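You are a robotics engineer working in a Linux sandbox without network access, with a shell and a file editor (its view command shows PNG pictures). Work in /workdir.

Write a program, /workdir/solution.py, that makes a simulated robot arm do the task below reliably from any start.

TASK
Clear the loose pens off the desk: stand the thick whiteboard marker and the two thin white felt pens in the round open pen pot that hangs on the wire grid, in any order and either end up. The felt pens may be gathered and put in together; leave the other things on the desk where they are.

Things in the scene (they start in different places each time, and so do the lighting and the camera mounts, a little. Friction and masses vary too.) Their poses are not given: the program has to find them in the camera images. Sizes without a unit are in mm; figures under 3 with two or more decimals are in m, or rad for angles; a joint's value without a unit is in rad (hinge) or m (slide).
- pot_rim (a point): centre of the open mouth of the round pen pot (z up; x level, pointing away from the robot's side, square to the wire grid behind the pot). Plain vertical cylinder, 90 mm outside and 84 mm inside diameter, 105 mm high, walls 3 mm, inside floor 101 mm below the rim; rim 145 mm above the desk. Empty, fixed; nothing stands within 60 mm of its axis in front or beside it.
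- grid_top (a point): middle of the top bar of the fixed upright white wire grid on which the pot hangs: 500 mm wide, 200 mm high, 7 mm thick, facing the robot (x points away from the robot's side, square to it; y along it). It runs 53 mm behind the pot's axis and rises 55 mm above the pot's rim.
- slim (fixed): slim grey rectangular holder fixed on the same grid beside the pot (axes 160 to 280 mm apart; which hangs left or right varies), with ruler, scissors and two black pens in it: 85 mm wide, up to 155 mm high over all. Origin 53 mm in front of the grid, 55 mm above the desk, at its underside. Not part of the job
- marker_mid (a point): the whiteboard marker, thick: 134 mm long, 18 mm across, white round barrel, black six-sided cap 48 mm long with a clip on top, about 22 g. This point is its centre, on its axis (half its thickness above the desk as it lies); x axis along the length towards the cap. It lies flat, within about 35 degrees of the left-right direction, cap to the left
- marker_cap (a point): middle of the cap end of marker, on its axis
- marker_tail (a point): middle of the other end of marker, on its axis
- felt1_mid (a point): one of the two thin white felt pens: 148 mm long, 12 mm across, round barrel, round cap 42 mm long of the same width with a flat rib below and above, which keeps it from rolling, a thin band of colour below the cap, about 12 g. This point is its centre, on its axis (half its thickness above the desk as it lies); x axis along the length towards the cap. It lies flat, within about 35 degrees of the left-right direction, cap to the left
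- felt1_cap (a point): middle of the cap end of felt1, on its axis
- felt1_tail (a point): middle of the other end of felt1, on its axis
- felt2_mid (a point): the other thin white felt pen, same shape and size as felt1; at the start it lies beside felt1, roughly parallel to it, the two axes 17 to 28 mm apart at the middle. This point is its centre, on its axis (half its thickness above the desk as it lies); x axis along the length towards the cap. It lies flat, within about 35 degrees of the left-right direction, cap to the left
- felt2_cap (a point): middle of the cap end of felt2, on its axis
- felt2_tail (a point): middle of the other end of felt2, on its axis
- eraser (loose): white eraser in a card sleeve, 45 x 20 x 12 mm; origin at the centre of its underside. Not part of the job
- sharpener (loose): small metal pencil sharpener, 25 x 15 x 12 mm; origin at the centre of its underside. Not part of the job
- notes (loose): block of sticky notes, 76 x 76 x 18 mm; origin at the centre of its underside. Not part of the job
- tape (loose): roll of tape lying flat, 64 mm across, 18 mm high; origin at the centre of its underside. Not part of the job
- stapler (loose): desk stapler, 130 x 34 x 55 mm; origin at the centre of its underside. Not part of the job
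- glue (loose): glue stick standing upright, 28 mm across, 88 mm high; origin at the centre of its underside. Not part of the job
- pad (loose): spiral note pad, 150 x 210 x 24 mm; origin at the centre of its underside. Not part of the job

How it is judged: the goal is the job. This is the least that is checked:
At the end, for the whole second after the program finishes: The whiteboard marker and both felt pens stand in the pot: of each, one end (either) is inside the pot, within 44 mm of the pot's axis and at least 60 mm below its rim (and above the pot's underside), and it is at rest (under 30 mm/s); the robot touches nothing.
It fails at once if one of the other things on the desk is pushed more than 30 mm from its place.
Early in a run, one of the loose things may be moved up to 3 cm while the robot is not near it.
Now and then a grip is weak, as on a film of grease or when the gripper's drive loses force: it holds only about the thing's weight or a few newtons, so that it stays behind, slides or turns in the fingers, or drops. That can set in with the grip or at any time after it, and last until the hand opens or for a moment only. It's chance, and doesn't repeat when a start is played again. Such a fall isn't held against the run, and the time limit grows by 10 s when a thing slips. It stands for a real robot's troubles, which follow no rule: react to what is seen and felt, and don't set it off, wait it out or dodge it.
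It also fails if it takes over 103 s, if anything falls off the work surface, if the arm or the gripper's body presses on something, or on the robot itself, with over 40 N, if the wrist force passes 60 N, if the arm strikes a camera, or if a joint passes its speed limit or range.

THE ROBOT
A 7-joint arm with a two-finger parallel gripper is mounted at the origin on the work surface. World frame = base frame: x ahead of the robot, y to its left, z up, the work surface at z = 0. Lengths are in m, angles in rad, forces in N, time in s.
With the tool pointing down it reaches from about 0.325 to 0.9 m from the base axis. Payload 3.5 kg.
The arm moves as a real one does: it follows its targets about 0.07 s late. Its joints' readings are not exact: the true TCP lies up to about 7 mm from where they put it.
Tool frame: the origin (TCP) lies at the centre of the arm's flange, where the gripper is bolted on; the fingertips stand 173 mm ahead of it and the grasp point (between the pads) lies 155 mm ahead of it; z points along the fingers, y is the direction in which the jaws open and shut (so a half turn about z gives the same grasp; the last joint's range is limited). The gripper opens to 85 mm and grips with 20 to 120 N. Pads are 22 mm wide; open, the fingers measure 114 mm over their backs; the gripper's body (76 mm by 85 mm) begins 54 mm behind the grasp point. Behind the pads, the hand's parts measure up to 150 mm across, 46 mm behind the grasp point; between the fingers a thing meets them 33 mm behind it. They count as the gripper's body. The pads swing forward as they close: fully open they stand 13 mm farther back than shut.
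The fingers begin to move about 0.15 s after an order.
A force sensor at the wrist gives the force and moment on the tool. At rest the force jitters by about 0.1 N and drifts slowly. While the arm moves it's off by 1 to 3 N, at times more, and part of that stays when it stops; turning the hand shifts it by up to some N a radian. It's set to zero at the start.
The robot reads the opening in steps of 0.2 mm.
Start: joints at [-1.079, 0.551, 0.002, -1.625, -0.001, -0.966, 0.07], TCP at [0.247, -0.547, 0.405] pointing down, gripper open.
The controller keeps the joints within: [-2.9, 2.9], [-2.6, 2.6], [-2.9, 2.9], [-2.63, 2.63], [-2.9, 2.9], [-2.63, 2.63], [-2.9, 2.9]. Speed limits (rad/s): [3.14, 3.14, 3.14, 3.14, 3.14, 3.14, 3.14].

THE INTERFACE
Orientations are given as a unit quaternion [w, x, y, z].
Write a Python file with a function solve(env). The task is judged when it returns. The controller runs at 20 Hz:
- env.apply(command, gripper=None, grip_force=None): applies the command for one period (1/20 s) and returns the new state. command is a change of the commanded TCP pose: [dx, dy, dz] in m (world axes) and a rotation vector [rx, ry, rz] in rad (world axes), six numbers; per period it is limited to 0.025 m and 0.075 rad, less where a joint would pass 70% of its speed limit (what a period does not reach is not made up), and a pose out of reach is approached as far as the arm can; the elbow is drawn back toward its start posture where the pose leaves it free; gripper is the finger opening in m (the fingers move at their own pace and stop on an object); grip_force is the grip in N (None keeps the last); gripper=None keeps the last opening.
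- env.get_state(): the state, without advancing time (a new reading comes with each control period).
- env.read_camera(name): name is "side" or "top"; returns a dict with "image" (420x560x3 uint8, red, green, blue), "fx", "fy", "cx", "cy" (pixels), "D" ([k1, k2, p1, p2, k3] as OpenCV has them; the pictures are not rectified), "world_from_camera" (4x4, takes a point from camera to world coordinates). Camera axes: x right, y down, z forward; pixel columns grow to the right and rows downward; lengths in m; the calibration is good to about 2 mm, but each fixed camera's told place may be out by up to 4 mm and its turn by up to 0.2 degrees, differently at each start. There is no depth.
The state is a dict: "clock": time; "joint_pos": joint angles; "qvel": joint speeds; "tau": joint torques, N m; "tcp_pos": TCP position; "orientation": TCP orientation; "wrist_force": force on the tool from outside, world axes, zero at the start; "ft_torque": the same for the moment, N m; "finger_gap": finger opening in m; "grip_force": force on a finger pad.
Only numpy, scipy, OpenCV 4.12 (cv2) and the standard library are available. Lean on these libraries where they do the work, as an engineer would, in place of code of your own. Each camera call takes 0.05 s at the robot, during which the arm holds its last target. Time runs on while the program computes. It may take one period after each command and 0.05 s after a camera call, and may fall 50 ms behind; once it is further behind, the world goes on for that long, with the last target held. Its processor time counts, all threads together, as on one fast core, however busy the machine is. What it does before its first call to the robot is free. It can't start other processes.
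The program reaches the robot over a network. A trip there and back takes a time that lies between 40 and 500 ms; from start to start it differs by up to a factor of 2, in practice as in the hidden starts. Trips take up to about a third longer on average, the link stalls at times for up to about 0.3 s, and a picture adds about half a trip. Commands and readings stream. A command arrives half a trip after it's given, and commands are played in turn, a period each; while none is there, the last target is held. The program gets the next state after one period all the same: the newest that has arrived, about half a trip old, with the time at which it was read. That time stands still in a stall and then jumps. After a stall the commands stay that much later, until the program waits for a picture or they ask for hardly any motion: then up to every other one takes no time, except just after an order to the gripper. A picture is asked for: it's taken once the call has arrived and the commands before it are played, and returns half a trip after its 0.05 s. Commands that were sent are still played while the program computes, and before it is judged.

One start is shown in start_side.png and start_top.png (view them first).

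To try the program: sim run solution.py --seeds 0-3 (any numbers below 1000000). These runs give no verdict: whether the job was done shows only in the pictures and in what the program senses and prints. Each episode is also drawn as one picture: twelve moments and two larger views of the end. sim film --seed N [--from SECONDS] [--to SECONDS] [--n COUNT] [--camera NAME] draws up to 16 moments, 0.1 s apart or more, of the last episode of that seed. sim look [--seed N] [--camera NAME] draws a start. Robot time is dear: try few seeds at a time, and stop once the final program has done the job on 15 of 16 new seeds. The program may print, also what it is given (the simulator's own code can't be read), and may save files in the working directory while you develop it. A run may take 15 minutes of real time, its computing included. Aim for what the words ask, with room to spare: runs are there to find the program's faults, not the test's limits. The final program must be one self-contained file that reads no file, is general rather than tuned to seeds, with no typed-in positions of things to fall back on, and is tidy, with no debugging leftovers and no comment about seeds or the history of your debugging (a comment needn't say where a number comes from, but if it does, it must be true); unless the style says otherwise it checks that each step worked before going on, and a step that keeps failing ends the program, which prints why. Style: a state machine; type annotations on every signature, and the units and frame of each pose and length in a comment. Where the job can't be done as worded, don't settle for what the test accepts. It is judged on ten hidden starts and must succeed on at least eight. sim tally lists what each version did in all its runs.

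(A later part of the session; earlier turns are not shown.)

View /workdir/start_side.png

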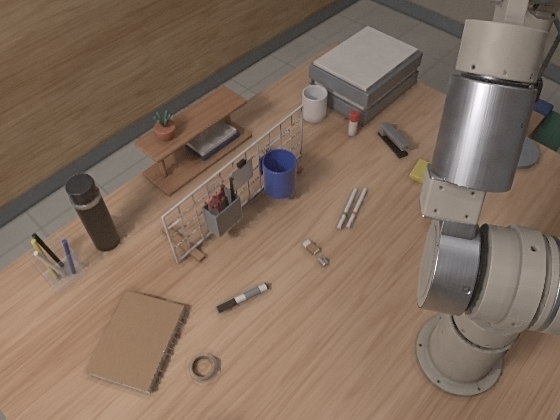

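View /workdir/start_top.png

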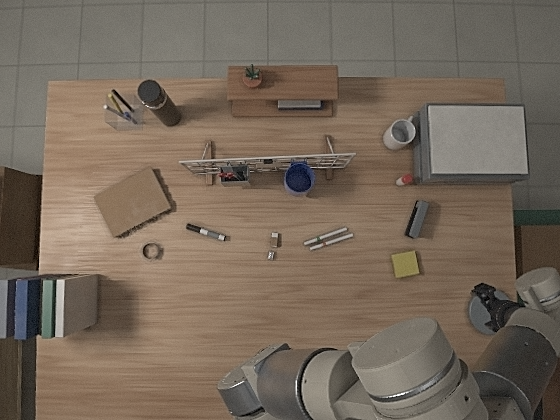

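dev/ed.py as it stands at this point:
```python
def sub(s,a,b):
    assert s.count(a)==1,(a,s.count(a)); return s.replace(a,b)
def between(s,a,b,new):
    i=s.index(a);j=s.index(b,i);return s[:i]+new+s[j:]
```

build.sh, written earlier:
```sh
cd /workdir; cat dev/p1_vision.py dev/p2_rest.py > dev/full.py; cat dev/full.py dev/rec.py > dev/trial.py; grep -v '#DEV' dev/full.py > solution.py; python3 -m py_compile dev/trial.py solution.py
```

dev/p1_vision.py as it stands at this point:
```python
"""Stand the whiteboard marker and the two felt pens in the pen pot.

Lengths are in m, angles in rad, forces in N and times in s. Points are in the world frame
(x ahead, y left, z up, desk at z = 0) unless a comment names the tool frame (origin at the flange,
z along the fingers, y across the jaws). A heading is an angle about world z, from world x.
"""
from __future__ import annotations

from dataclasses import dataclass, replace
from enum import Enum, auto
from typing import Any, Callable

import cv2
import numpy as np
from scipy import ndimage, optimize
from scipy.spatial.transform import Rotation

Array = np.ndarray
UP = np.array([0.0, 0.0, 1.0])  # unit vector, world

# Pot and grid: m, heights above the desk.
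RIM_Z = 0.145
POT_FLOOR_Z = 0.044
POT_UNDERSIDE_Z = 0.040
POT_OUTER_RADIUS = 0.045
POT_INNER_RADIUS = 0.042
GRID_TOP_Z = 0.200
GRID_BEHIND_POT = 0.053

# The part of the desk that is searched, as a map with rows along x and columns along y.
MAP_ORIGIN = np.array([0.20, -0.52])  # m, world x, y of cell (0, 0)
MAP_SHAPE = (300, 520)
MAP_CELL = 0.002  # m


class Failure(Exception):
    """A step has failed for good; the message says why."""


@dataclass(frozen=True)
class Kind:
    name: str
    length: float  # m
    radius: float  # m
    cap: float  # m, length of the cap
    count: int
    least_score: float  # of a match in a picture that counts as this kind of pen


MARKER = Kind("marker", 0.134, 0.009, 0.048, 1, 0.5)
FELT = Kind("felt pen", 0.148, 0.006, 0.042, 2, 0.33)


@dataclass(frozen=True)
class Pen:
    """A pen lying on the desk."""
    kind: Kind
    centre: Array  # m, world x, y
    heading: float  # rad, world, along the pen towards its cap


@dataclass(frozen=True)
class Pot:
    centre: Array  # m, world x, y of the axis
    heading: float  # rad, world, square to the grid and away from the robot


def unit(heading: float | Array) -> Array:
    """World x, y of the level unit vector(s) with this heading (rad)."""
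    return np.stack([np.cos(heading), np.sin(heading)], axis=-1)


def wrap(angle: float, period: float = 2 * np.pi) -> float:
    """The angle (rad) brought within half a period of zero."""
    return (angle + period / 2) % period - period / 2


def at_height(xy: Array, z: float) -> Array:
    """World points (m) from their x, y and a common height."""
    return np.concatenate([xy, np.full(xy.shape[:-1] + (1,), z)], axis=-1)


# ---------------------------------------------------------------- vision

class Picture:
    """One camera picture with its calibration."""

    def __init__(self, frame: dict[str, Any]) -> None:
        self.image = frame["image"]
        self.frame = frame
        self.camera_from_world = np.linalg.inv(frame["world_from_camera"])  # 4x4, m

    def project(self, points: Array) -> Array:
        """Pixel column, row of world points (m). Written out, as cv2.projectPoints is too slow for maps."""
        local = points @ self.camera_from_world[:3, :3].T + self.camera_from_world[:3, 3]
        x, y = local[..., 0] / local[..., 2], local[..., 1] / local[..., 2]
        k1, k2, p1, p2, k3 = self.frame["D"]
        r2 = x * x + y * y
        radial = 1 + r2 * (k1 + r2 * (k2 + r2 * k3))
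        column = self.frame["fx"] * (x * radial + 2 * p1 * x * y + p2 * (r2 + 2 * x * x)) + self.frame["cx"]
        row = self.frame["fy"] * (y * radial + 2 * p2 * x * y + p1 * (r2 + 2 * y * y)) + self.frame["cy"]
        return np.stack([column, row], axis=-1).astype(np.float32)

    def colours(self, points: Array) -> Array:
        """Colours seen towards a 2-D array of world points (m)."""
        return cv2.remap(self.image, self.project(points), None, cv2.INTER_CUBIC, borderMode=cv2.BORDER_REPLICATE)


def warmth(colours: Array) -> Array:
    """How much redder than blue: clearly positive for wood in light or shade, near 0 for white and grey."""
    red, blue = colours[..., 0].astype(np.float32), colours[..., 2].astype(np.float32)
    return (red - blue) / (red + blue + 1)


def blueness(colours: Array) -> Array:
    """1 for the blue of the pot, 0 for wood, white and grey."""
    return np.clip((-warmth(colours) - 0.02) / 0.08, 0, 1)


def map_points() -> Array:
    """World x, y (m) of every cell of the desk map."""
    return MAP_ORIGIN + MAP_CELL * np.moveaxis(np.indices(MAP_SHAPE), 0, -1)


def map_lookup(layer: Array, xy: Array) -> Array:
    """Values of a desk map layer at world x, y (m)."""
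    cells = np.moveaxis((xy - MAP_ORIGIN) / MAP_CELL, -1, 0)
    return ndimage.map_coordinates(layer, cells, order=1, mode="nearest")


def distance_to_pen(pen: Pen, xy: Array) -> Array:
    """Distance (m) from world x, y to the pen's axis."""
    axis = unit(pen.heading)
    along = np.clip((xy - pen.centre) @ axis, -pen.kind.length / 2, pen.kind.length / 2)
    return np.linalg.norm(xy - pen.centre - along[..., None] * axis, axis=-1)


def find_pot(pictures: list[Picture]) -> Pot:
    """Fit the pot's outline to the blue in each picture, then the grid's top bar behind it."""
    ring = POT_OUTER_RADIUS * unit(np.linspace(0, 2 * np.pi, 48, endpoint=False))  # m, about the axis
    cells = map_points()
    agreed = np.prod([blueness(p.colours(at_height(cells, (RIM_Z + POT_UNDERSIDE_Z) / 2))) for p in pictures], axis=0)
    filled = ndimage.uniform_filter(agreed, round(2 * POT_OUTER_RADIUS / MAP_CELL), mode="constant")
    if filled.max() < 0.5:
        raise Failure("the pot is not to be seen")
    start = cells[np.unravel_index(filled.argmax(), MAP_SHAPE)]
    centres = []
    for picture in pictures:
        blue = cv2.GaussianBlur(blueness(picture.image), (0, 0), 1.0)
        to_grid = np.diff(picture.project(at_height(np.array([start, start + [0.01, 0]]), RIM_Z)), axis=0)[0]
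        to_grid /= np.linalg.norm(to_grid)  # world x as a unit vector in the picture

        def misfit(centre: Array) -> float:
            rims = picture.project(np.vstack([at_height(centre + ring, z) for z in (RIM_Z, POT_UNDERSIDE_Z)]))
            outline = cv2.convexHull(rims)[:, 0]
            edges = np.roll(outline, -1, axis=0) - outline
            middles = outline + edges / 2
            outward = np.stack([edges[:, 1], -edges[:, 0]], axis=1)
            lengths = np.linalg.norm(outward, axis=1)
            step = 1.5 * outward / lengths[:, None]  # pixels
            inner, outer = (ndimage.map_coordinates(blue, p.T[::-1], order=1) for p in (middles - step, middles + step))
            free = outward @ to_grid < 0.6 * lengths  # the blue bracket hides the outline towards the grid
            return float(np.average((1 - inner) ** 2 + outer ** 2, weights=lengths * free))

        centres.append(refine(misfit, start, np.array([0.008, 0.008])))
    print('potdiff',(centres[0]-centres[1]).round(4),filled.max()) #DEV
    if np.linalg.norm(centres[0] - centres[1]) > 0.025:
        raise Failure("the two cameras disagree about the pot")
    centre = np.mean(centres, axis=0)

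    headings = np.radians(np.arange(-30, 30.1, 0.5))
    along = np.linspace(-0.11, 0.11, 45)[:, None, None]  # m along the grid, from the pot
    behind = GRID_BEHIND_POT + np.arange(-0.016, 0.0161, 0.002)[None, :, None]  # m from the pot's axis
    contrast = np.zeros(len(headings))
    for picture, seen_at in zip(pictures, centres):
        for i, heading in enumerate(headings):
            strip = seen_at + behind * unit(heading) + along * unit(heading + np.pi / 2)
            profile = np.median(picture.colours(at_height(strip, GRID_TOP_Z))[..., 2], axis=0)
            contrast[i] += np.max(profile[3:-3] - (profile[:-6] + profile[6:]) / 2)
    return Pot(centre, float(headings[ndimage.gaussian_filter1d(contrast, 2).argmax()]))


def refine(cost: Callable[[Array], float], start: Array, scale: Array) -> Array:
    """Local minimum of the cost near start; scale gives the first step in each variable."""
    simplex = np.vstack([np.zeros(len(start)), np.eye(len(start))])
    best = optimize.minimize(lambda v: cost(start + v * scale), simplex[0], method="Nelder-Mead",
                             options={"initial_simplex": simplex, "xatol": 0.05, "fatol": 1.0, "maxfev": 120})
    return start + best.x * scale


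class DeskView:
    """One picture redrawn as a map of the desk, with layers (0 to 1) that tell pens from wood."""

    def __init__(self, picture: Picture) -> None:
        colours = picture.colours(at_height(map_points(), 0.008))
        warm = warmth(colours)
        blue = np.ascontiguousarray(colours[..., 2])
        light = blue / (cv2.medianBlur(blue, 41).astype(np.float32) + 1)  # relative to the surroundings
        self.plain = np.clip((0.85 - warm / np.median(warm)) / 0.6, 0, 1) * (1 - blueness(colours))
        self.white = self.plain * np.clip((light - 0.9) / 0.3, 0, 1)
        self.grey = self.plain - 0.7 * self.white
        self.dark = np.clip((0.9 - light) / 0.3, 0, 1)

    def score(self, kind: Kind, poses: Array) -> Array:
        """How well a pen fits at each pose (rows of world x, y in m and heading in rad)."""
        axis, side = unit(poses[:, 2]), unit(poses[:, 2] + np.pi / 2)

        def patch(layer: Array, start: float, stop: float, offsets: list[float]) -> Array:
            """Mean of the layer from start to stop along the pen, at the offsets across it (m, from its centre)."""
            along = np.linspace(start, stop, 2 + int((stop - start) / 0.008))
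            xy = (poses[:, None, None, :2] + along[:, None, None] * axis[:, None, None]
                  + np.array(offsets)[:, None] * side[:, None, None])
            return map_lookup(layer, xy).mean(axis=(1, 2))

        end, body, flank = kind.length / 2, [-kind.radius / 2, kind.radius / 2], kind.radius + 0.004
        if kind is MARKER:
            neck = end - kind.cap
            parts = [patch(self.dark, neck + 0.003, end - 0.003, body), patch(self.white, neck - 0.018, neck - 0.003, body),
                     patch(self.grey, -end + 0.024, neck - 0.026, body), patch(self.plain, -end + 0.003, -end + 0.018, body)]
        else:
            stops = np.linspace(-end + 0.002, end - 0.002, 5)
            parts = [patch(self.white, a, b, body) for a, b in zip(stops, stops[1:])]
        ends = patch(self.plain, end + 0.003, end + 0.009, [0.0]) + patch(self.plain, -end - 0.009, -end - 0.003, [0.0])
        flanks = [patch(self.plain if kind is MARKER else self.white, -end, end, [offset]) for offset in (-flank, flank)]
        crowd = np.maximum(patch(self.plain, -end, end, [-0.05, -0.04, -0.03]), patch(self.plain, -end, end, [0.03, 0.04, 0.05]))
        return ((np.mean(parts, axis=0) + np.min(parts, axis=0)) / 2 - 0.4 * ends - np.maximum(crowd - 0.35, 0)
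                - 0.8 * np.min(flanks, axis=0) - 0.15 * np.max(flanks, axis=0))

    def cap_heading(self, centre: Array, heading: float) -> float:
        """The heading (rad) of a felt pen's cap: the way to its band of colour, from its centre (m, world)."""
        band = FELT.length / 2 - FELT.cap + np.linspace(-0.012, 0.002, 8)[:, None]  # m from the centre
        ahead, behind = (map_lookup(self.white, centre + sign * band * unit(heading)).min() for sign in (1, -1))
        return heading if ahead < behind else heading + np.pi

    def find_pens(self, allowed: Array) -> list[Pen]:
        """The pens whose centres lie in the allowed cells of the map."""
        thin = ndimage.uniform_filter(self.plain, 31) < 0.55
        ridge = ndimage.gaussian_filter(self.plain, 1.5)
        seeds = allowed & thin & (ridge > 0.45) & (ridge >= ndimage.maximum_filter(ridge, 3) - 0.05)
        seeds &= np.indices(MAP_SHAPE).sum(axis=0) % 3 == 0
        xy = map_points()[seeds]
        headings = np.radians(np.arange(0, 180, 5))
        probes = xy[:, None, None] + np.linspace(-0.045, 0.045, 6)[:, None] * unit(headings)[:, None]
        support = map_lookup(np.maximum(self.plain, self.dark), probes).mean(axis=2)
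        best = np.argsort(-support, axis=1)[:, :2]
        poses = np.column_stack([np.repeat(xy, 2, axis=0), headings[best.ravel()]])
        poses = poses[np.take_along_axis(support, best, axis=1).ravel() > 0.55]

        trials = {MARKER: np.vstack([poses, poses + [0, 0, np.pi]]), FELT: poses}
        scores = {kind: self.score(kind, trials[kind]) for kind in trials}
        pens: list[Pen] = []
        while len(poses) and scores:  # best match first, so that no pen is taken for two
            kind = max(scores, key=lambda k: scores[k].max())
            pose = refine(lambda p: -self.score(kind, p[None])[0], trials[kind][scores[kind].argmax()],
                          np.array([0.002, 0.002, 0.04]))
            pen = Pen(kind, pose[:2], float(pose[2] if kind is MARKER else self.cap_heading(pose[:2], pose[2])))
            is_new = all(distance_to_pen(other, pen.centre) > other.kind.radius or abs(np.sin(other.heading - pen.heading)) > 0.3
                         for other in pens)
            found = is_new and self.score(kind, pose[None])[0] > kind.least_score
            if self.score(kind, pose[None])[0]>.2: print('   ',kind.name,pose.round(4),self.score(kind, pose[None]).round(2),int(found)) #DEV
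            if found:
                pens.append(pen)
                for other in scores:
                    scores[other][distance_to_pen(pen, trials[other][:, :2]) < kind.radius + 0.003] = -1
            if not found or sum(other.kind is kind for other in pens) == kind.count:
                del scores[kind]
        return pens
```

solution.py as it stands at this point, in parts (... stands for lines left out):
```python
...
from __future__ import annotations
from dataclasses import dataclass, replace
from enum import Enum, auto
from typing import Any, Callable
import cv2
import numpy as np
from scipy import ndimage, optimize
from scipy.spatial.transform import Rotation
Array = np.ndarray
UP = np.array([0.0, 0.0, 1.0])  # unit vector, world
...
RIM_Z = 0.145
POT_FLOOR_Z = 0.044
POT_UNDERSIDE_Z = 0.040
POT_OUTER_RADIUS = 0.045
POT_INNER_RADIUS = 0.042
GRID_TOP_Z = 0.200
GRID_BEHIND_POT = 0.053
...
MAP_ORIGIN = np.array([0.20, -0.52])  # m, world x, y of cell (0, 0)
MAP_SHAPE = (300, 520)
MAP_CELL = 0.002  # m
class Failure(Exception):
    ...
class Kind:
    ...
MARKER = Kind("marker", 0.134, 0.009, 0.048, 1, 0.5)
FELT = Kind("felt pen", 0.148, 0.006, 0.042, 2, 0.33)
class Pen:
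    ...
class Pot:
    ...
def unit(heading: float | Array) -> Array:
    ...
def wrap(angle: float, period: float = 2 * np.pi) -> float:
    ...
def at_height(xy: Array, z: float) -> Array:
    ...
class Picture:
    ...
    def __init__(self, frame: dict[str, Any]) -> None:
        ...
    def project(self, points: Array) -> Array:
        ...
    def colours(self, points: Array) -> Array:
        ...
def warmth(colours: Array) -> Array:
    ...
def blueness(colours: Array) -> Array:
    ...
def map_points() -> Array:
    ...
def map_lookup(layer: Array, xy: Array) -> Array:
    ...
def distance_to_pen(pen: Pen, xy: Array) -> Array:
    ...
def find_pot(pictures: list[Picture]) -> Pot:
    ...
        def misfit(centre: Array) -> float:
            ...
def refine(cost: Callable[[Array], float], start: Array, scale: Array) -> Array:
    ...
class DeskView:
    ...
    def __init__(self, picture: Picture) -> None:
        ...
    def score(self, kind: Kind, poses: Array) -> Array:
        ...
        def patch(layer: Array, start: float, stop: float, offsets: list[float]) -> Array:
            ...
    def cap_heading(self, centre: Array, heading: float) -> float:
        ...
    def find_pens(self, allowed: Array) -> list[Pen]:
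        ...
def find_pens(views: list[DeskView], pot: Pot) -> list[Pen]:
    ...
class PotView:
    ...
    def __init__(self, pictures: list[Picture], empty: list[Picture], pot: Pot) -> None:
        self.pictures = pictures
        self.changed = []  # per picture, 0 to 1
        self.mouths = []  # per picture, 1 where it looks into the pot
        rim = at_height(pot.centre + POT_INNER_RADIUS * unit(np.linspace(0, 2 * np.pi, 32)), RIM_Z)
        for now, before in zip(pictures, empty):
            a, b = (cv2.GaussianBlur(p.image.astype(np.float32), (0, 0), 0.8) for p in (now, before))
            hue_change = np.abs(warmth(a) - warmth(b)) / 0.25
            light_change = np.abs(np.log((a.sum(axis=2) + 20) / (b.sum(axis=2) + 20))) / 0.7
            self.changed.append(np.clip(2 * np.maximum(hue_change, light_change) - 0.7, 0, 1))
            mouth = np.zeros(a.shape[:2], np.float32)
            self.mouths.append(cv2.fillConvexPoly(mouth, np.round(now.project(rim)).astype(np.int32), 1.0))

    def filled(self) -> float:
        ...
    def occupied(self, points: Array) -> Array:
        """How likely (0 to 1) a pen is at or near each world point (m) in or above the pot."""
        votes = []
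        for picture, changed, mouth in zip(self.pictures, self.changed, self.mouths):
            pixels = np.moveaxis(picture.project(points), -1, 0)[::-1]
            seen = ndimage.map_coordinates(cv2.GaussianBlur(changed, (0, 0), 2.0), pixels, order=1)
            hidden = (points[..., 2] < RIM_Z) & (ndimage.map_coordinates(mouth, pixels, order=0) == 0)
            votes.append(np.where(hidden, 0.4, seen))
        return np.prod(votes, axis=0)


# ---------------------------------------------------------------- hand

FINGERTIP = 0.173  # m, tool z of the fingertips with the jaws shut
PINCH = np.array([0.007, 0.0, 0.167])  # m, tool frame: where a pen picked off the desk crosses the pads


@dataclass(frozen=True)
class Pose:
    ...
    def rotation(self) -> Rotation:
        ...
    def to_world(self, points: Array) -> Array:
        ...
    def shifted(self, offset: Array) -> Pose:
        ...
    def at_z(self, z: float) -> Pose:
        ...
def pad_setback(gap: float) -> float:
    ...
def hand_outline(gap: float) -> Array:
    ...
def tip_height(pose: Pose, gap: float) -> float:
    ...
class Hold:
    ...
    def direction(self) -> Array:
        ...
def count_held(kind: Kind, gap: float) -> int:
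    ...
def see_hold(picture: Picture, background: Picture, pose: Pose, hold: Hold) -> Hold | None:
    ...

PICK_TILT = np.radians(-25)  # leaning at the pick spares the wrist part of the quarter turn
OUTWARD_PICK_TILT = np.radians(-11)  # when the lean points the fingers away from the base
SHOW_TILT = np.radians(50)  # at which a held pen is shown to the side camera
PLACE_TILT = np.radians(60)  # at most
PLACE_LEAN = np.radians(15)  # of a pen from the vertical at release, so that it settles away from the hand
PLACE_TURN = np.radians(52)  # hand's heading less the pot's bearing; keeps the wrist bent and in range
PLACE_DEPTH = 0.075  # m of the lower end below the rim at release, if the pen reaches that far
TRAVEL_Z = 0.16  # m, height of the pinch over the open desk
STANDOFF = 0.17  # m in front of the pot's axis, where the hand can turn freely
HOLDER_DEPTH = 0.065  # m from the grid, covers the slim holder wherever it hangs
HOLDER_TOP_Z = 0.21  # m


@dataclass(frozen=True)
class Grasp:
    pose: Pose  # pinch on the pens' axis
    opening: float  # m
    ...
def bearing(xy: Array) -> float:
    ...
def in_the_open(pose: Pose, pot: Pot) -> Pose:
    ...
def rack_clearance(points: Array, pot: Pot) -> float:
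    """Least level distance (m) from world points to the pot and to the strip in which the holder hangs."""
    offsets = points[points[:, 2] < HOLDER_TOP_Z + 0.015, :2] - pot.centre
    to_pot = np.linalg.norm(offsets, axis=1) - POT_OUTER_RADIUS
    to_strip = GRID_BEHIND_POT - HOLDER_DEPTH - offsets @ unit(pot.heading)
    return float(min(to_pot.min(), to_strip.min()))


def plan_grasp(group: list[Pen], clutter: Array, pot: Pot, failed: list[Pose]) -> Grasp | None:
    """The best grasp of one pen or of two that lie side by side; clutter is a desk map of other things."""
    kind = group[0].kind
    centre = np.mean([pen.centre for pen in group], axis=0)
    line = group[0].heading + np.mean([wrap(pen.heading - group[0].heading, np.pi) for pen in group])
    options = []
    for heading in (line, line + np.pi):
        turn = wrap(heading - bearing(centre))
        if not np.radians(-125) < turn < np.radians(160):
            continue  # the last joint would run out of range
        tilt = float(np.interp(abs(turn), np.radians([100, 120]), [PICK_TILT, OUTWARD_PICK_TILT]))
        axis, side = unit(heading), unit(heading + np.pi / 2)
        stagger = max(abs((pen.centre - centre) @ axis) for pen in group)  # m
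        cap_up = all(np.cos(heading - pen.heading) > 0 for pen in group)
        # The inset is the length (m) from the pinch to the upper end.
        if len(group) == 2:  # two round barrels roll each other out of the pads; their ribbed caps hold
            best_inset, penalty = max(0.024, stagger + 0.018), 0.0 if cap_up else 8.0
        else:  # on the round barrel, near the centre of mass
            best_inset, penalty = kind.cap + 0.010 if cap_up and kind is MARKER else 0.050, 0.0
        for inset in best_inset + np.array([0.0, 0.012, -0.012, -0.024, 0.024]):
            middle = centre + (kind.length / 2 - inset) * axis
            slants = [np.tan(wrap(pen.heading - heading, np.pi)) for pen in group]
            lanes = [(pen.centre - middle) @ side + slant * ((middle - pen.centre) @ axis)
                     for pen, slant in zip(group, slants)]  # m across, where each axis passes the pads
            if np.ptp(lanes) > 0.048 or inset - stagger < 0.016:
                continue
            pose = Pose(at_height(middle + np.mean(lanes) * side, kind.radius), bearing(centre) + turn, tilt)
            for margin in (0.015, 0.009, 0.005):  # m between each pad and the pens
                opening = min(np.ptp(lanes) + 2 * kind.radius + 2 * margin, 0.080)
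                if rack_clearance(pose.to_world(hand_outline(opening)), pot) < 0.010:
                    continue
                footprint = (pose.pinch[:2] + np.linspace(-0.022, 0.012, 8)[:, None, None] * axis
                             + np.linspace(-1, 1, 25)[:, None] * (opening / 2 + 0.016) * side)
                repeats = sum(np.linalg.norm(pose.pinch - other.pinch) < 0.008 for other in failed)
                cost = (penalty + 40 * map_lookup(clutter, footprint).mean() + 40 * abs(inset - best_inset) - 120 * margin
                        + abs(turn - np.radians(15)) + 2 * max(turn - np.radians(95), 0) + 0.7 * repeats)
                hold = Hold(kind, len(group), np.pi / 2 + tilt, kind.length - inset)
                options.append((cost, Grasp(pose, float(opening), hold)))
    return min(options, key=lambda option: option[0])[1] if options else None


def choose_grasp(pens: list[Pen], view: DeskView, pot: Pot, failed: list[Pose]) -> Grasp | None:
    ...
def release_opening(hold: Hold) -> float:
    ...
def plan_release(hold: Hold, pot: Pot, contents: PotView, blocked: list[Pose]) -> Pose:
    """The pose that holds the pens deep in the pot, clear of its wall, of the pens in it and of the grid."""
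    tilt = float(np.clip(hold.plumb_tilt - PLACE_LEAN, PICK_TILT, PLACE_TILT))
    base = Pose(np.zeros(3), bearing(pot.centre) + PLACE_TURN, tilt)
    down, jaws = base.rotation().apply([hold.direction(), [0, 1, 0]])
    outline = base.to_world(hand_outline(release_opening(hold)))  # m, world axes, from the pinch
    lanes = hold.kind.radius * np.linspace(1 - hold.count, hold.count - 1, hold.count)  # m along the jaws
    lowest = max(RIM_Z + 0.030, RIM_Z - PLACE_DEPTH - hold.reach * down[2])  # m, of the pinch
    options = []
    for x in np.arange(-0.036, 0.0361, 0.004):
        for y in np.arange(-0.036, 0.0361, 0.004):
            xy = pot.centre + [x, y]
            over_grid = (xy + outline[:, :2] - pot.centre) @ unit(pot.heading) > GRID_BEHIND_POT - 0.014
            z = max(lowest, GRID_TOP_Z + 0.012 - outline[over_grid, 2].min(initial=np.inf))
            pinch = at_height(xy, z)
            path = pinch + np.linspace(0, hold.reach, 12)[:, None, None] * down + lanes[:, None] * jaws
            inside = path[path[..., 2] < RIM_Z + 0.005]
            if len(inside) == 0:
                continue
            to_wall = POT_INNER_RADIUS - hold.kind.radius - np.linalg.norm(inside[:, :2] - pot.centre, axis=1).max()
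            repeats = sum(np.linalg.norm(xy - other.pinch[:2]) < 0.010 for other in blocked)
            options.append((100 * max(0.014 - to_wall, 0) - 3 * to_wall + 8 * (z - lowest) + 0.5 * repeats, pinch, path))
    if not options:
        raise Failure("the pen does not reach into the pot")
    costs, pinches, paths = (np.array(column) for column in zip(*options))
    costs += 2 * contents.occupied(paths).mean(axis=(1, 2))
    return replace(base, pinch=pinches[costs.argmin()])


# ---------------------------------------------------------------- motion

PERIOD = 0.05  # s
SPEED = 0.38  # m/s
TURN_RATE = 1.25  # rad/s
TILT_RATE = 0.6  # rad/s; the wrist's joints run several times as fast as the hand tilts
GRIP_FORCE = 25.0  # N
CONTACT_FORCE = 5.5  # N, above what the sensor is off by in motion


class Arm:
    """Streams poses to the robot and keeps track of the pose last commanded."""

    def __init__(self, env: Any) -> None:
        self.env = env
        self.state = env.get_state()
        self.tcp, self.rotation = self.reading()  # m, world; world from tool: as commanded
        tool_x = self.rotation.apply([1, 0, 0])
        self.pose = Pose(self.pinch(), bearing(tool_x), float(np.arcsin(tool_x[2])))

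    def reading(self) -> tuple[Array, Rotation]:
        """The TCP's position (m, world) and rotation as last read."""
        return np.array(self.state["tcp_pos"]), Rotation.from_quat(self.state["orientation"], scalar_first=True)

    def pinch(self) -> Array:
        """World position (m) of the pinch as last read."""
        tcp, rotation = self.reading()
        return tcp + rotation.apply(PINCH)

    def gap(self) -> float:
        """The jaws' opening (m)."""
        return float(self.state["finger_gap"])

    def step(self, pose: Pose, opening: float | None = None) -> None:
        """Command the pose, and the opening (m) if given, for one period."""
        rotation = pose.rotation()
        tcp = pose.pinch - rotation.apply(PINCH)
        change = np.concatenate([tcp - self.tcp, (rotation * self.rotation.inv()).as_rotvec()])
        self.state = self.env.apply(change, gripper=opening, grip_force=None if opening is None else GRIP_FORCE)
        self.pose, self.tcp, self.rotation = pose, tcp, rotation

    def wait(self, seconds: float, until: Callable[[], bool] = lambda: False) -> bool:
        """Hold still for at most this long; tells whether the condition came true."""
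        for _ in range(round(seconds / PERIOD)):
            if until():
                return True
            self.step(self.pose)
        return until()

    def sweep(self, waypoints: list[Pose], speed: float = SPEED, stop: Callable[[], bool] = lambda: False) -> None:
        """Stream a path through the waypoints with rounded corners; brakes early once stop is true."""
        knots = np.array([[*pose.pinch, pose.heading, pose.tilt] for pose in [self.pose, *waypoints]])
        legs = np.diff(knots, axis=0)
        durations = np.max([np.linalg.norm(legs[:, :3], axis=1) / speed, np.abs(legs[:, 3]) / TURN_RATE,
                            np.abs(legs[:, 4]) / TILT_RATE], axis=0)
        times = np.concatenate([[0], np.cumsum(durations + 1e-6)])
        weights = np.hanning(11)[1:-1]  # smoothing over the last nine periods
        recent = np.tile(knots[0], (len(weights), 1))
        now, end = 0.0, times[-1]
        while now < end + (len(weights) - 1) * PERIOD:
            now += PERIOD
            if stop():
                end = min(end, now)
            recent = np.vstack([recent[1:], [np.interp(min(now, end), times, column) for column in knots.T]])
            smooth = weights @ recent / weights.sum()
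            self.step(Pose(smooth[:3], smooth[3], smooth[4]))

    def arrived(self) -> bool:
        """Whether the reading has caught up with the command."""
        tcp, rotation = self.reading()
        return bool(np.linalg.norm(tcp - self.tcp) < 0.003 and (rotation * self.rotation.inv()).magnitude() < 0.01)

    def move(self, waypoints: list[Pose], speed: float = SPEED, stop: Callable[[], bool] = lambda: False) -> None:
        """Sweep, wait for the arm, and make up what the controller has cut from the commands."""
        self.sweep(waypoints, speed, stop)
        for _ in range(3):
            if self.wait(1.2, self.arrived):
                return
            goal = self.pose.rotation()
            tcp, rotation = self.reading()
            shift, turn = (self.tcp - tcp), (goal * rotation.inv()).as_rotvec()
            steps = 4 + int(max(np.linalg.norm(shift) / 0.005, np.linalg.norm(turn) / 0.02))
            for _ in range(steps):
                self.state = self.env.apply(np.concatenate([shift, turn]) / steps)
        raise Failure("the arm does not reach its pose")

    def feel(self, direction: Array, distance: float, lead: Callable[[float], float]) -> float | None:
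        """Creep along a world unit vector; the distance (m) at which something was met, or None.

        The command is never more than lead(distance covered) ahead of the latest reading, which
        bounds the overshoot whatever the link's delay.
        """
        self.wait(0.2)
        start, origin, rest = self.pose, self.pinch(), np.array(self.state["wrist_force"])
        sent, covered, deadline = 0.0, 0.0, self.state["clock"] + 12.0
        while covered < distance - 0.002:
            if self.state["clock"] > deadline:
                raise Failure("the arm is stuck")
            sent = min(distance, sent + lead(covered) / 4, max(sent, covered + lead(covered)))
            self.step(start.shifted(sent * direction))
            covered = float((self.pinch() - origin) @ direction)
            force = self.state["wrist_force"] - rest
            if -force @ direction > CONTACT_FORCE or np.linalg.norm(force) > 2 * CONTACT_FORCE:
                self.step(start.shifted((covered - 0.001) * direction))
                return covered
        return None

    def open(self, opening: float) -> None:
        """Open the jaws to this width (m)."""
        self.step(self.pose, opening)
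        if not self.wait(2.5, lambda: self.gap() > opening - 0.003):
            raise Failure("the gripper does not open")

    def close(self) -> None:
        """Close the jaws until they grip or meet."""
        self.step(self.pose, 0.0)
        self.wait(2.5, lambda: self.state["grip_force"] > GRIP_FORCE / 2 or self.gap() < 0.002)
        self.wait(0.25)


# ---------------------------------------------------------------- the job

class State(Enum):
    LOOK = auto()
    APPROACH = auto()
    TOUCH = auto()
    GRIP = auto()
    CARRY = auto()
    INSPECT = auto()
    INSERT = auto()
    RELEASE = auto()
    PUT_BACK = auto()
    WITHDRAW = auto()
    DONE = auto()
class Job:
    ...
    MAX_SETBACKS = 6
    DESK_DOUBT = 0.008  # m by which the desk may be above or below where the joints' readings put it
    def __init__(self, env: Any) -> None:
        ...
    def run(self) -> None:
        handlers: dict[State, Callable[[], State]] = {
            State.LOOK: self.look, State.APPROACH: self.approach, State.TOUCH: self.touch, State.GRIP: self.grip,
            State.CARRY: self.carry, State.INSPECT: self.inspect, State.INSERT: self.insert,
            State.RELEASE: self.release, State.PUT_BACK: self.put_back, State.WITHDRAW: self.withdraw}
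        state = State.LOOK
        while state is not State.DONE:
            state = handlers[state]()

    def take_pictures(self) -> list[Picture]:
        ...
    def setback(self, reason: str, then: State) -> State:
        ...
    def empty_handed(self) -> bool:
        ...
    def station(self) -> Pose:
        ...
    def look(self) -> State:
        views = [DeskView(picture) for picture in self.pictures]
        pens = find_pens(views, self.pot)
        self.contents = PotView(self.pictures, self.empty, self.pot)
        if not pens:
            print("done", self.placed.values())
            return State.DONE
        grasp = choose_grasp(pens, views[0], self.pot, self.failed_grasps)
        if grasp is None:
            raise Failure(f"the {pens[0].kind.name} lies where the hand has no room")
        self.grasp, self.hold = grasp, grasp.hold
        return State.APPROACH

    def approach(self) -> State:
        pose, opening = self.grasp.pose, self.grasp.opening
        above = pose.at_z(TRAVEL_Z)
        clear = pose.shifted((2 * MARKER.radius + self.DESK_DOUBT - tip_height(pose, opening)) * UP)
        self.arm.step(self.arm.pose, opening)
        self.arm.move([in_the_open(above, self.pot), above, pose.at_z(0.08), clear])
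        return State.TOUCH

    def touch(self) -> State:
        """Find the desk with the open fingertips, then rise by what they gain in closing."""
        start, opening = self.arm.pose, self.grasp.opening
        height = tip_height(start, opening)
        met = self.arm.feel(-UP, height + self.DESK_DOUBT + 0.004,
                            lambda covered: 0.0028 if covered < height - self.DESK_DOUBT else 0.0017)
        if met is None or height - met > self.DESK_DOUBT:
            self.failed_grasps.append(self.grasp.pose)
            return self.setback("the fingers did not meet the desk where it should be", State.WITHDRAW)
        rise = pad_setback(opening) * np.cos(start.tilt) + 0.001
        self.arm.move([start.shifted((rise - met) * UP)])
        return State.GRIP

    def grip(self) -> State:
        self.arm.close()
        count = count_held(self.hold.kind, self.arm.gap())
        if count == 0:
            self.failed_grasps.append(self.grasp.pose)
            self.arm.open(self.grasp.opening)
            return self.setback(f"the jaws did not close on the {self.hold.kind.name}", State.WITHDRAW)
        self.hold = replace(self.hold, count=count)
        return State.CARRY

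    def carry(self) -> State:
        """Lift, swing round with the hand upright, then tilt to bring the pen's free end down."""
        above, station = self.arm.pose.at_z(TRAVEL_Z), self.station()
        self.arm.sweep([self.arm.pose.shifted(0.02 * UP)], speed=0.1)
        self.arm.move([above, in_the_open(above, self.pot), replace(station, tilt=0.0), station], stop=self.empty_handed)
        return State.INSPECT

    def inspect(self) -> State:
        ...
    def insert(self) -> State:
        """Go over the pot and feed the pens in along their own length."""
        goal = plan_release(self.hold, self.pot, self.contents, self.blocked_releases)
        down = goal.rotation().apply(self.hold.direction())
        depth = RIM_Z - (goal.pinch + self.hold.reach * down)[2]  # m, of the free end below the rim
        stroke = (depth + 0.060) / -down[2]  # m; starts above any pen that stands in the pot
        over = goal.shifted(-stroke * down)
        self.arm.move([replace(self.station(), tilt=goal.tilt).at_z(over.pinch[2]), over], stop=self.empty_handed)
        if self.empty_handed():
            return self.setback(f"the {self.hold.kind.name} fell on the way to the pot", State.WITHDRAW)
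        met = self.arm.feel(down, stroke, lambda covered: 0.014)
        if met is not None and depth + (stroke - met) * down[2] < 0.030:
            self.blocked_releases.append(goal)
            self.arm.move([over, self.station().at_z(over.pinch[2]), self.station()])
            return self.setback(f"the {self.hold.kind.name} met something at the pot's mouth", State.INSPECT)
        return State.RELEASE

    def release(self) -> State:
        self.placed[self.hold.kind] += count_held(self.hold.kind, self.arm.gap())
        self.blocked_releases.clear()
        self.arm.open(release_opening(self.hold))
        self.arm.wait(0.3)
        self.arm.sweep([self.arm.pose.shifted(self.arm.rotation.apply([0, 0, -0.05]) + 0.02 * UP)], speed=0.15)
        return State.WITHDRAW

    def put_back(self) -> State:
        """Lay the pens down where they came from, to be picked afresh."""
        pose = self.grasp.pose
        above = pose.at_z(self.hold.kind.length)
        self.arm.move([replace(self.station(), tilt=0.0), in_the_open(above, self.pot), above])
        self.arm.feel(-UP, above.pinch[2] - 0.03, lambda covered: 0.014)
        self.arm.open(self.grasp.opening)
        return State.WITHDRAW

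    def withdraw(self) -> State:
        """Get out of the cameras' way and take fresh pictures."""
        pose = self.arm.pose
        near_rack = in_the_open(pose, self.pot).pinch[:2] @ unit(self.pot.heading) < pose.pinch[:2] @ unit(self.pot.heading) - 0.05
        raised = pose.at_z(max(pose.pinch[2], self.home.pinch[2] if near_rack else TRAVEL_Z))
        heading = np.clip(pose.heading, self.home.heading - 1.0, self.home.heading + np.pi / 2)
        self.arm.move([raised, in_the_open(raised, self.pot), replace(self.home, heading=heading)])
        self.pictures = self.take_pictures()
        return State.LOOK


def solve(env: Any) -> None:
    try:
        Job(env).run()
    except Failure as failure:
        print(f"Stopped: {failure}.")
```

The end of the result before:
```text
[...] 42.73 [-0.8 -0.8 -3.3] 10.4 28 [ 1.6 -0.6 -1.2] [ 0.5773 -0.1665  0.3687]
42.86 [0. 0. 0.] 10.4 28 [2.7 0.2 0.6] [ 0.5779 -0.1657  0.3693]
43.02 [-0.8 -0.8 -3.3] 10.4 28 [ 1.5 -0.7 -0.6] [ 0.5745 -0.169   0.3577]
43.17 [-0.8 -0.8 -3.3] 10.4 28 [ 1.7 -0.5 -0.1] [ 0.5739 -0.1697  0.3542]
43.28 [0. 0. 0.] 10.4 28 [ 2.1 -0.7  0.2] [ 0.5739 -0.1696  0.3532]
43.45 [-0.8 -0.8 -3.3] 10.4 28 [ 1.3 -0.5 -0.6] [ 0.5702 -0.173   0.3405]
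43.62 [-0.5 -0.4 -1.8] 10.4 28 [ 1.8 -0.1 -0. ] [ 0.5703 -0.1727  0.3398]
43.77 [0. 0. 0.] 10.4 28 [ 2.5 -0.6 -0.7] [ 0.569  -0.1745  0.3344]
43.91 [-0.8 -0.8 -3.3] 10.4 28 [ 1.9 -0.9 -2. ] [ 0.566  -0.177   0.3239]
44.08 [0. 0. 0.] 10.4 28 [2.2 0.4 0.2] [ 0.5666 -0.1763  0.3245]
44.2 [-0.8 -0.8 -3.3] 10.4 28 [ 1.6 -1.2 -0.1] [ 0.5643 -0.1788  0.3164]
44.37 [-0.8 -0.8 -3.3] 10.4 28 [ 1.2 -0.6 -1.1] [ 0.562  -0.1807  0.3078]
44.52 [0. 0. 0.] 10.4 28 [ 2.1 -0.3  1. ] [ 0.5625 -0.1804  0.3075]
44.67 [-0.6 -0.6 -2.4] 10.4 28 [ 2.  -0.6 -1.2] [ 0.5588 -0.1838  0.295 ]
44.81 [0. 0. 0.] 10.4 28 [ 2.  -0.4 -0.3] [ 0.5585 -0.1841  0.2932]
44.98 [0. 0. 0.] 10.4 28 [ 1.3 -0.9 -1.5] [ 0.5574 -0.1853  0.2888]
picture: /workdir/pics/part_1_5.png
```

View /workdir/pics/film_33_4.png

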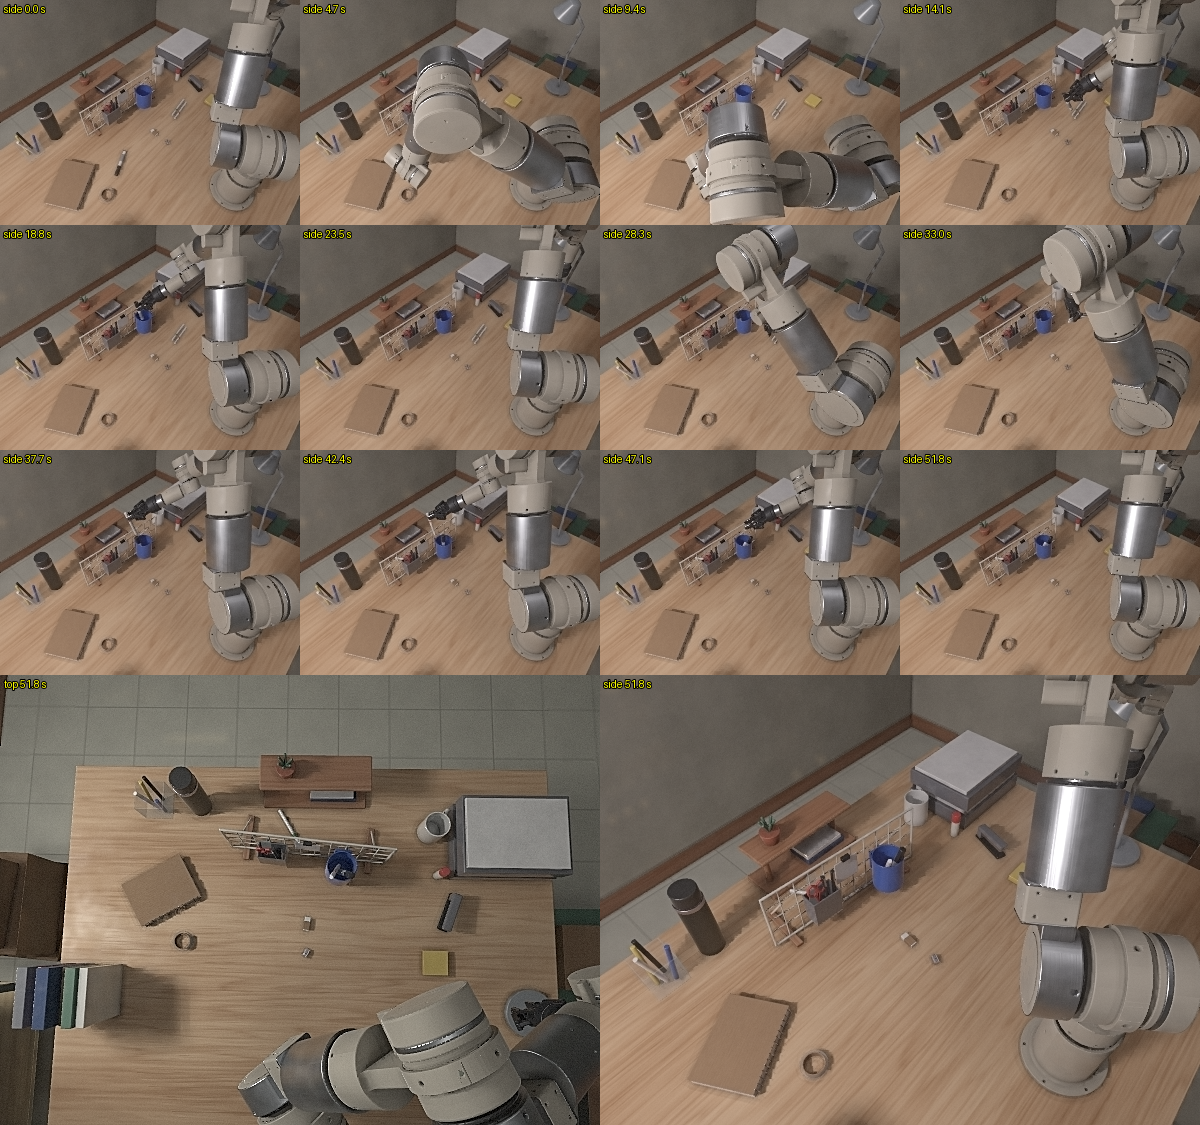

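```bash
cd /workdir; python3 - <<'E'
import sys; sys.path.insert(0,'dev')
from ed import *
s=open('dev/p1_vision.py').read()
s=sub(s,"away from the robot\n","away from the robot\n    grid_middle: float  # m along the grid, from the pot's axis to the left, of the grid's middle\n")
s=sub(s,"GRID_BEHIND_POT = 0.053\n","GRID_BEHIND_POT = 0.053\nGRID_WIDTH = 0.500\n")
s=sub(s,'''def find_pot(pictures: list[Picture]) -> Pot:
    """Fit the pot's outline to the blue in each picture, then the grid's top bar behind it."""''','''def find_pot(pictures: list[Picture]) -> Pot:
    """Fit the pot's outline to the blue in each picture, then find the grid behind it."""''')
s=between(s,"    centre = np.mean(centres, axis=0)","\n\ndef refine",'''    return Pot(np.mean(centres, axis=0), *find_grid(pictures, centres))


def find_grid(pictures: list[Picture], pot_centres: list[Array]) -> tuple[float, float]:
    """The grid's heading (rad) and middle (m left of the pot) from its top bar; pot x, y (m) as each camera has it."""
    behind = GRID_BEHIND_POT + np.arange(-0.016, 0.0161, 0.002)[:, None]  # m from the pot's axis

    def bar(heading: float, along: Array) -> list[Array]:
        """Per picture, how much a thin bright line stands out, by place along the grid (m) and across it."""
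        strip = behind * unit(heading) + along[:, None, None] * unit(heading + np.pi / 2)
        lights = [picture.colours(at_height(centre + strip, GRID_TOP_Z))[..., 2].astype(float)
                  for picture, centre in zip(pictures, pot_centres)]
        return [light[:, 3:-3] - (light[:, :-6] + light[:, 6:]) / 2 for light in lights]

    headings = np.radians(np.arange(-30, 30.1, 0.5))
    contrast = [sum(np.median(ridge, axis=0).max() for ridge in bar(heading, np.linspace(-0.11, 0.11, 45)))
                for heading in headings]
    heading = float(headings[ndimage.gaussian_filter1d(contrast, 2).argmax()])
    step = 0.005  # m
    along = np.arange(-GRID_WIDTH, GRID_WIDTH, step)
    present = np.min([np.clip(ridge.max(axis=1) / 20, 0, 1) for ridge in bar(heading, along)], axis=0)
    middle = float(along[ndimage.uniform_filter1d(present, round(GRID_WIDTH / step), mode="constant").argmax()])
    print('    grid',round(np.degrees(heading),1),round(middle,3),np.mean(pot_centres,0).round(3)) #DEV
    return heading, middle
''')
open('dev/p1_vision.py','w').write(s)

s=open('dev/p2_rest.py').read()
s=between(s,'    """Least level distance (m) from world points','\n\ndef plan_grasp','''    """Least level distance (m) from the world points that are low enough to the pot, the grid and the holder."""
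    offsets = points[points[:, 2] < HOLDER_TOP_Z + 0.015, :2] - pot.centre
    ahead = GRID_BEHIND_POT - offsets @ unit(pot.heading)  # m in front of the grid
    left = offsets @ unit(pot.heading + np.pi / 2)  # m along the grid from the pot
    to_pot = np.linalg.norm(offsets, axis=1) - POT_OUTER_RADIUS
    to_grid = np.maximum(ahead - 0.004, np.abs(left - pot.grid_middle) - GRID_WIDTH / 2 - 0.015)
    to_holder = np.maximum(ahead - HOLDER_DEPTH, np.abs(left - np.copysign(HOLDER_OFFSET, pot.grid_middle)) - HOLDER_RANGE)
    return float(np.min([to_pot, to_grid, to_holder]))
''')
s=sub(s,"HOLDER_DEPTH = 0.065  # m from the grid, covers the slim holder wherever it hangs\n","""HOLDER_DEPTH = 0.065  # m that the slim holder stands out from the grid
HOLDER_OFFSET = 0.22  # m from the pot, towards and past the grid's middle, give or take the range
HOLDER_RANGE = 0.105  # m, includes half its width
""")
s=sub(s,"PLACE_DEPTH = 0.075","PLACE_DEPTH = 0.060")
s=sub(s,'''    """The pose that holds the pens deep in the pot, clear of its wall, of the pens in it and of the grid."""''','''    """The pose with the pens in the pot that can be reached from straight above, clear of wall, grid and other pens."""''')
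s=between(s,"            options.append((100 * max(0.014","    return replace(base","""            cost = 100 * max(0.015 - to_wall, 0) - 3 * to_wall + 8 * (z - lowest) + 0.5 * repeats
            options.append((cost, pinch, path))
    if not options:
        raise Failure("the pen does not reach into the pot")
    costs, pinches, paths = (np.array(column) for column in zip(*options))
    swept = paths + np.arange(0, 0.101, 0.02)[:, None, None, None, None] * UP  # height, option, along, lane
    costs += 3 * contents.occupied(swept).mean(axis=(0, 2, 3)) + 1.5 * contents.occupied(swept[:, :, -1]).max(axis=(0, 2))
""")
s=between(s,'        """Go over the pot and feed','    def release(','''        """Go over the pot and lower the pens into it."""
        goal = plan_release(self.hold, self.pot, self.contents, self.blocked_releases)
        depth = RIM_Z - goal.to_world(PINCH + self.hold.reach * self.hold.direction())[2]  # m, of the free end
        stroke = depth + 0.065  # m; starts above any pen that stands in the pot
        over = goal.shifted(stroke * UP)
        print('    release',(Rotation.from_euler('z',-goal.heading).apply(goal.to_world(PINCH + self.hold.reach * self.hold.direction())-at_height(self.pot.centre,RIM_Z))).round(3),np.degrees([goal.heading,goal.tilt]).round()) #DEV
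        self.arm.move([replace(self.station(), tilt=goal.tilt).at_z(over.pinch[2]), over], stop=self.empty_handed)
        if self.empty_handed():
            return self.setback(f"the {self.hold.kind.name} fell on the way to the pot", State.WITHDRAW)
        met = self.arm.lower(stroke, lambda covered: 0.015)
        print('    met',met,round(stroke,3),self.arm.gap()) #DEV
        if met is not None and depth - (stroke - met) < 0.025 and not self.empty_handed():
            self.blocked_releases.append(goal)
            self.arm.move([over], speed=0.2)
            self.arm.move([replace(self.station(), tilt=goal.tilt).at_z(over.pinch[2]), self.station()])
            return self.setback(f"the {self.hold.kind.name} met something at the pot's mouth", State.INSPECT)
        return State.RELEASE

''')
s=between(s,"    def feel(","    def open(",'''    def lower(self, distance: float, lead: Callable[[float], float]) -> float | None:
        """Creep straight down by at most this far (m); the distance at which something was met, or None.

        The command is never more than lead(distance covered) ahead of the latest reading, which
        bounds the overshoot whatever the link's delay.
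        """
        self.wait(0.2)
        start, top, rest = self.pose, self.pinch()[2], np.array(self.state["wrist_force"])
        sent, covered, deadline = 0.0, 0.0, self.state["clock"] + 12.0
        while covered < distance - 0.003:
            if self.state["clock"] > deadline:
                raise Failure("the arm is stuck")
            sent = min(distance, sent + lead(covered) / 6, max(sent, covered + lead(covered)))
            self.step(start.shifted(-sent * UP))
            covered = float(top - self.pinch()[2])
            force = self.state["wrist_force"] - rest
            if force[2] > CONTACT_FORCE or np.linalg.norm(force) > 2 * CONTACT_FORCE:
                self.step(start.shifted((0.001 - covered) * UP))
                return covered
        return None

''')
s=sub(s,"self.arm.feel(-UP, height + self.DESK_DOUBT + 0.004,\n                            lambda","self.arm.lower(height + self.DESK_DOUBT + 0.005,\n                             lambda")
s=sub(s,"self.arm.feel(-UP, above.pinch[2] - 0.03, lambda covered: 0.014)","self.arm.lower(TRAVEL_Z - 0.025, lambda covered: 0.015)")
s=sub(s,"pose.at_z(self.hold.kind.length)","pose.at_z(TRAVEL_Z)")
s=sub(s,'''        self.hold = replace(self.hold, count=count)
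''','''        if self.arm.state["grip_force"] < GRIP_FORCE / 2:
            self.arm.open(self.grasp.opening)
            return self.setback("the grip is weak", State.GRIP)
        self.hold = replace(self.hold, count=count)
''')
s=sub(s,'''            print("done", self.placed.values())
            return State.DONE
''','''            return State.VERIFY
''')
s=sub(s,"    DONE = auto()","    VERIFY = auto()\n    DONE = auto()")
s=sub(s,"State.WITHDRAW: self.withdraw}","State.WITHDRAW: self.withdraw,\n            State.VERIFY: self.verify}")
s=sub(s,'''        return State.LOOK

''','''        return State.LOOK

    def verify(self) -> State:
        """No pen is left in sight on the desk: check that they are all in the pot."""
        print('    sticks',self.contents.sticking_out()) #DEV
        for kind, placed in self.placed.items():
            if placed < kind.count:
                raise Failure(f"a {kind.name} is neither seen on the desk nor known to be in the pot")
        if self.contents.filled() < 0.1:
            raise Failure("the pens are not to be seen in the pot")
        if self.contents.sticking_out() > 0.4:
            raise Failure("a pen sticks out too far to be standing in the pot")
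        print("The marker and both felt pens are in the pot.")
        return State.DONE

''')
s=sub(s,"        self.pictures = pictures\n        self.changed","        self.pictures, self.pot = pictures, pot\n        self.changed")
s=sub(s,'''        return np.prod(votes, axis=0)
''','''        return np.prod(votes, axis=0)

    def sticking_out(self) -> float:
        """How likely (0 to 1) a pen reaches farther from the mouth than one that stands on the floor can."""
        beyond = 0.06  # m from the mouth
        arc = np.linspace(0, np.pi / 2, 10)
        radii = np.concatenate([POT_INNER_RADIUS + beyond * np.cos(arc), np.linspace(0, POT_INNER_RADIUS, 5)])
        heights = RIM_Z + beyond * np.concatenate([np.sin(arc), np.ones(5)])
        dome = [at_height(self.pot.centre + radius * unit(np.linspace(0, 2 * np.pi, 60)), z) for radius, z in zip(radii, heights)]
        return float(self.occupied(np.array(dome)).max())
''')
open('dev/p2_rest.py','w').write(s)
E
sh dev/build.sh; cat > dev/t4.py <<'E'
import full as F, pickle, sys, u, numpy as np, glob,io,contextlib
for c in u.caps(): F.find_pot([F.Picture(c[n][0]) for n in('top','side')])
for f in sorted(glob.glob('data/b_*.pkl'))+['data/a_4161889.pkl']:
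    log,pics=pickle.load(open(f,'rb'))
    with contextlib.redirect_stdout(io.StringIO()):
        E=[F.Picture(p[3]) for p in pics[:2]];pot=F.find_pot(E)
    for i,p in enumerate(pics):
        if p[0]=='top':
            P=[F.Picture(q[3]) for q in pics[i:i+2]];v=F.PotView(P,E,pot);r=[]
            for h in (F.Hold(F.FELT,2,1.134,.124),F.Hold(F.FELT,2,1.38,.124),F.Hold(F.MARKER,1,1.134,.076)):
                g=F.plan_release(h,pot,v,[]);r.append((F.Rotation.from_euler('z',-g.heading).apply(g.to_world(F.PINCH+h.reach*h.direction())-F.at_height(pot.centre,F.RIM_Z))*1e3).round())
            with contextlib.redirect_stdout(io.StringIO()):
                V=[F.DeskView(q) for q in P];pens=F.find_pens(V,pot);g=F.choose_grasp(pens,V[0],pot,[]) if pens else None
            print(f[-11:-4],round(p[2]['clock']),'%.2f %.2f'%(v.filled(),v.sticking_out()),*r,len(pens),g and (g.pose.pinch.round(3),round(np.degrees(g.pose.heading)),g.hold.count,round(g.opening,3)))
E
python3 dev/t4.py | grep -v potdiff
```

```text
    grid 6.5 0.145 [ 0.65  -0.088]
    grid -6.5 0.085 [ 0.63  -0.104]
    grid 1.0 0.14 [ 0.623 -0.17 ]
    grid -5.5 0.1 [ 0.622 -0.118]
    grid -3.0 -0.105 [0.654 0.145]
    grid -5.5 0.11 [ 0.642 -0.099]
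    grid -3.5 0.11 [ 0.633 -0.061]
    grid -1.5 -0.11 [0.643 0.104]
    grid 4.0 -0.095 [0.624 0.159]
    grid 3.5 -0.175 [0.646 0.113]
    grid -6.5 -0.14 [0.638 0.142]
    grid -4.5 0.085 [ 0.647 -0.111]
4038119 0 0.00 0.00 [ -9.   5. -60.] [-15.   8. -60.] [ -5.   2. -43.] 3 (array([0.455, 0.208, 0.009]), 120, 1, 0.048)
4038119 23 0.24 0.08 [-18.  -3. -60.] [-15.  -3. -52.] [-14.  -6. -43.] 2 (array([ 0.477, -0.142,  0.006]), 74, 2, 0.061)
4038119 42 0.45 0.34 [-21.  -0. -60.] [-15.  -9. -33.] [-14. -11. -43.] 0 None
4065128 0 0.00 0.00 [-10.   6. -60.] [-15.   9. -60.] [ -5.  -3. -43.] 3 (array([ 0.46 , -0.219,  0.009]), 69, 1, 0.048)
4065128 7 0.00 0.00 [-10.   6. -60.] [-15.   9. -60.] [ -5.  -3. -43.] 3 (array([ 0.484, -0.229,  0.009]), 69, 1, 0.048)
4065128 28 0.23 0.03 [-18.  -3. -60.] [-15.  -3. -52.] [-14.   0. -43.] 2 (array([0.453, 0.226, 0.006]), 103, 2, 0.069)
4065128 51 0.57 0.28 [-18.  -8. -60.] [-12. -11. -33.] [ -8. -17.  -7.] 0 None
4071587 0 0.00 0.00 [-12.   3. -60.] [-10.   4. -52.] [ -5.  -2. -43.] 3 (array([0.471, 0.258, 0.009]), 115, 1, 0.048)
4071587 24 0.22 0.06 [-18.  -2. -60.] [-18.  -5. -52.] [-11.  -8. -43.] 2 (array([ 0.46 , -0.176,  0.006]), 98, 2, 0.065)
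4071587 50 0.21 0.17 [ 10.  -1. -37.] [ -3. -13. -33.] [-14. -11. -43.] 0 None
4154276 0 0.00 0.00 [ -7.   3. -60.] [-12.   5. -60.] [ -7.   2. -43.] 3 (array([ 0.461, -0.201,  0.009]), -97, 1, 0.048)
4154276 23 0.24 0.06 [-18.  -2. -60.] [ -8.  -2. -33.] [ -7.   2. -43.] 2 (array([0.47 , 0.287, 0.006]), 93, 2, 0.069)
4154276 48 0.13 0.13 [  4.  -1. -54.] [  2.  -6. -33.] [  2.   1. -43.] 2 (array([0.643, 0.337, 0.006]), 68, 2, 0.045)
4434786 0 0.00 0.00 [ -7.   5. -60.] [-12.   6. -60.] [ -5.  -1. -43.] 3 (array([0.487, 0.242, 0.009]), 65, 1, 0.048)
4434786 24 0.19 0.04 [-18.  -1. -60.] [-19.   3. -60.] [ -9.  -3. -43.] 2 (array([ 0.434, -0.122,  0.006]), 97, 2, 0.063)
4434786 49 0.50 0.34 [ -7. -13. -37.] [ -6. -13. -33.] [ -8. -12.  -7.] 0 None
4161889 0 0.00 0.00 [-13.   4. -60.] [-13.   7. -60.] [ -5.  -2. -43.] 3 (array([0.474, 0.202, 0.009]), 116, 1, 0.048)
4161889 25 0.26 0.26 [  8.  -3. -37.] [  8.   0. -33.] [  3.   1. -43.] 2 (array([ 0.473, -0.156,  0.006]), 81, 2, 0.066)
4161889 40 0.27 0.29 [  8.  -3. -37.] [  8.   0. -33.] [  3.   1. -43.] 2 (array([ 0.466, -0.155,  0.006]), 85, 2, 0.062)
4161889 62 0.38 0.85 [  8.  -3. -37.] [  8.   0. -33.] [ 3. -4. -7.] 0 None
```

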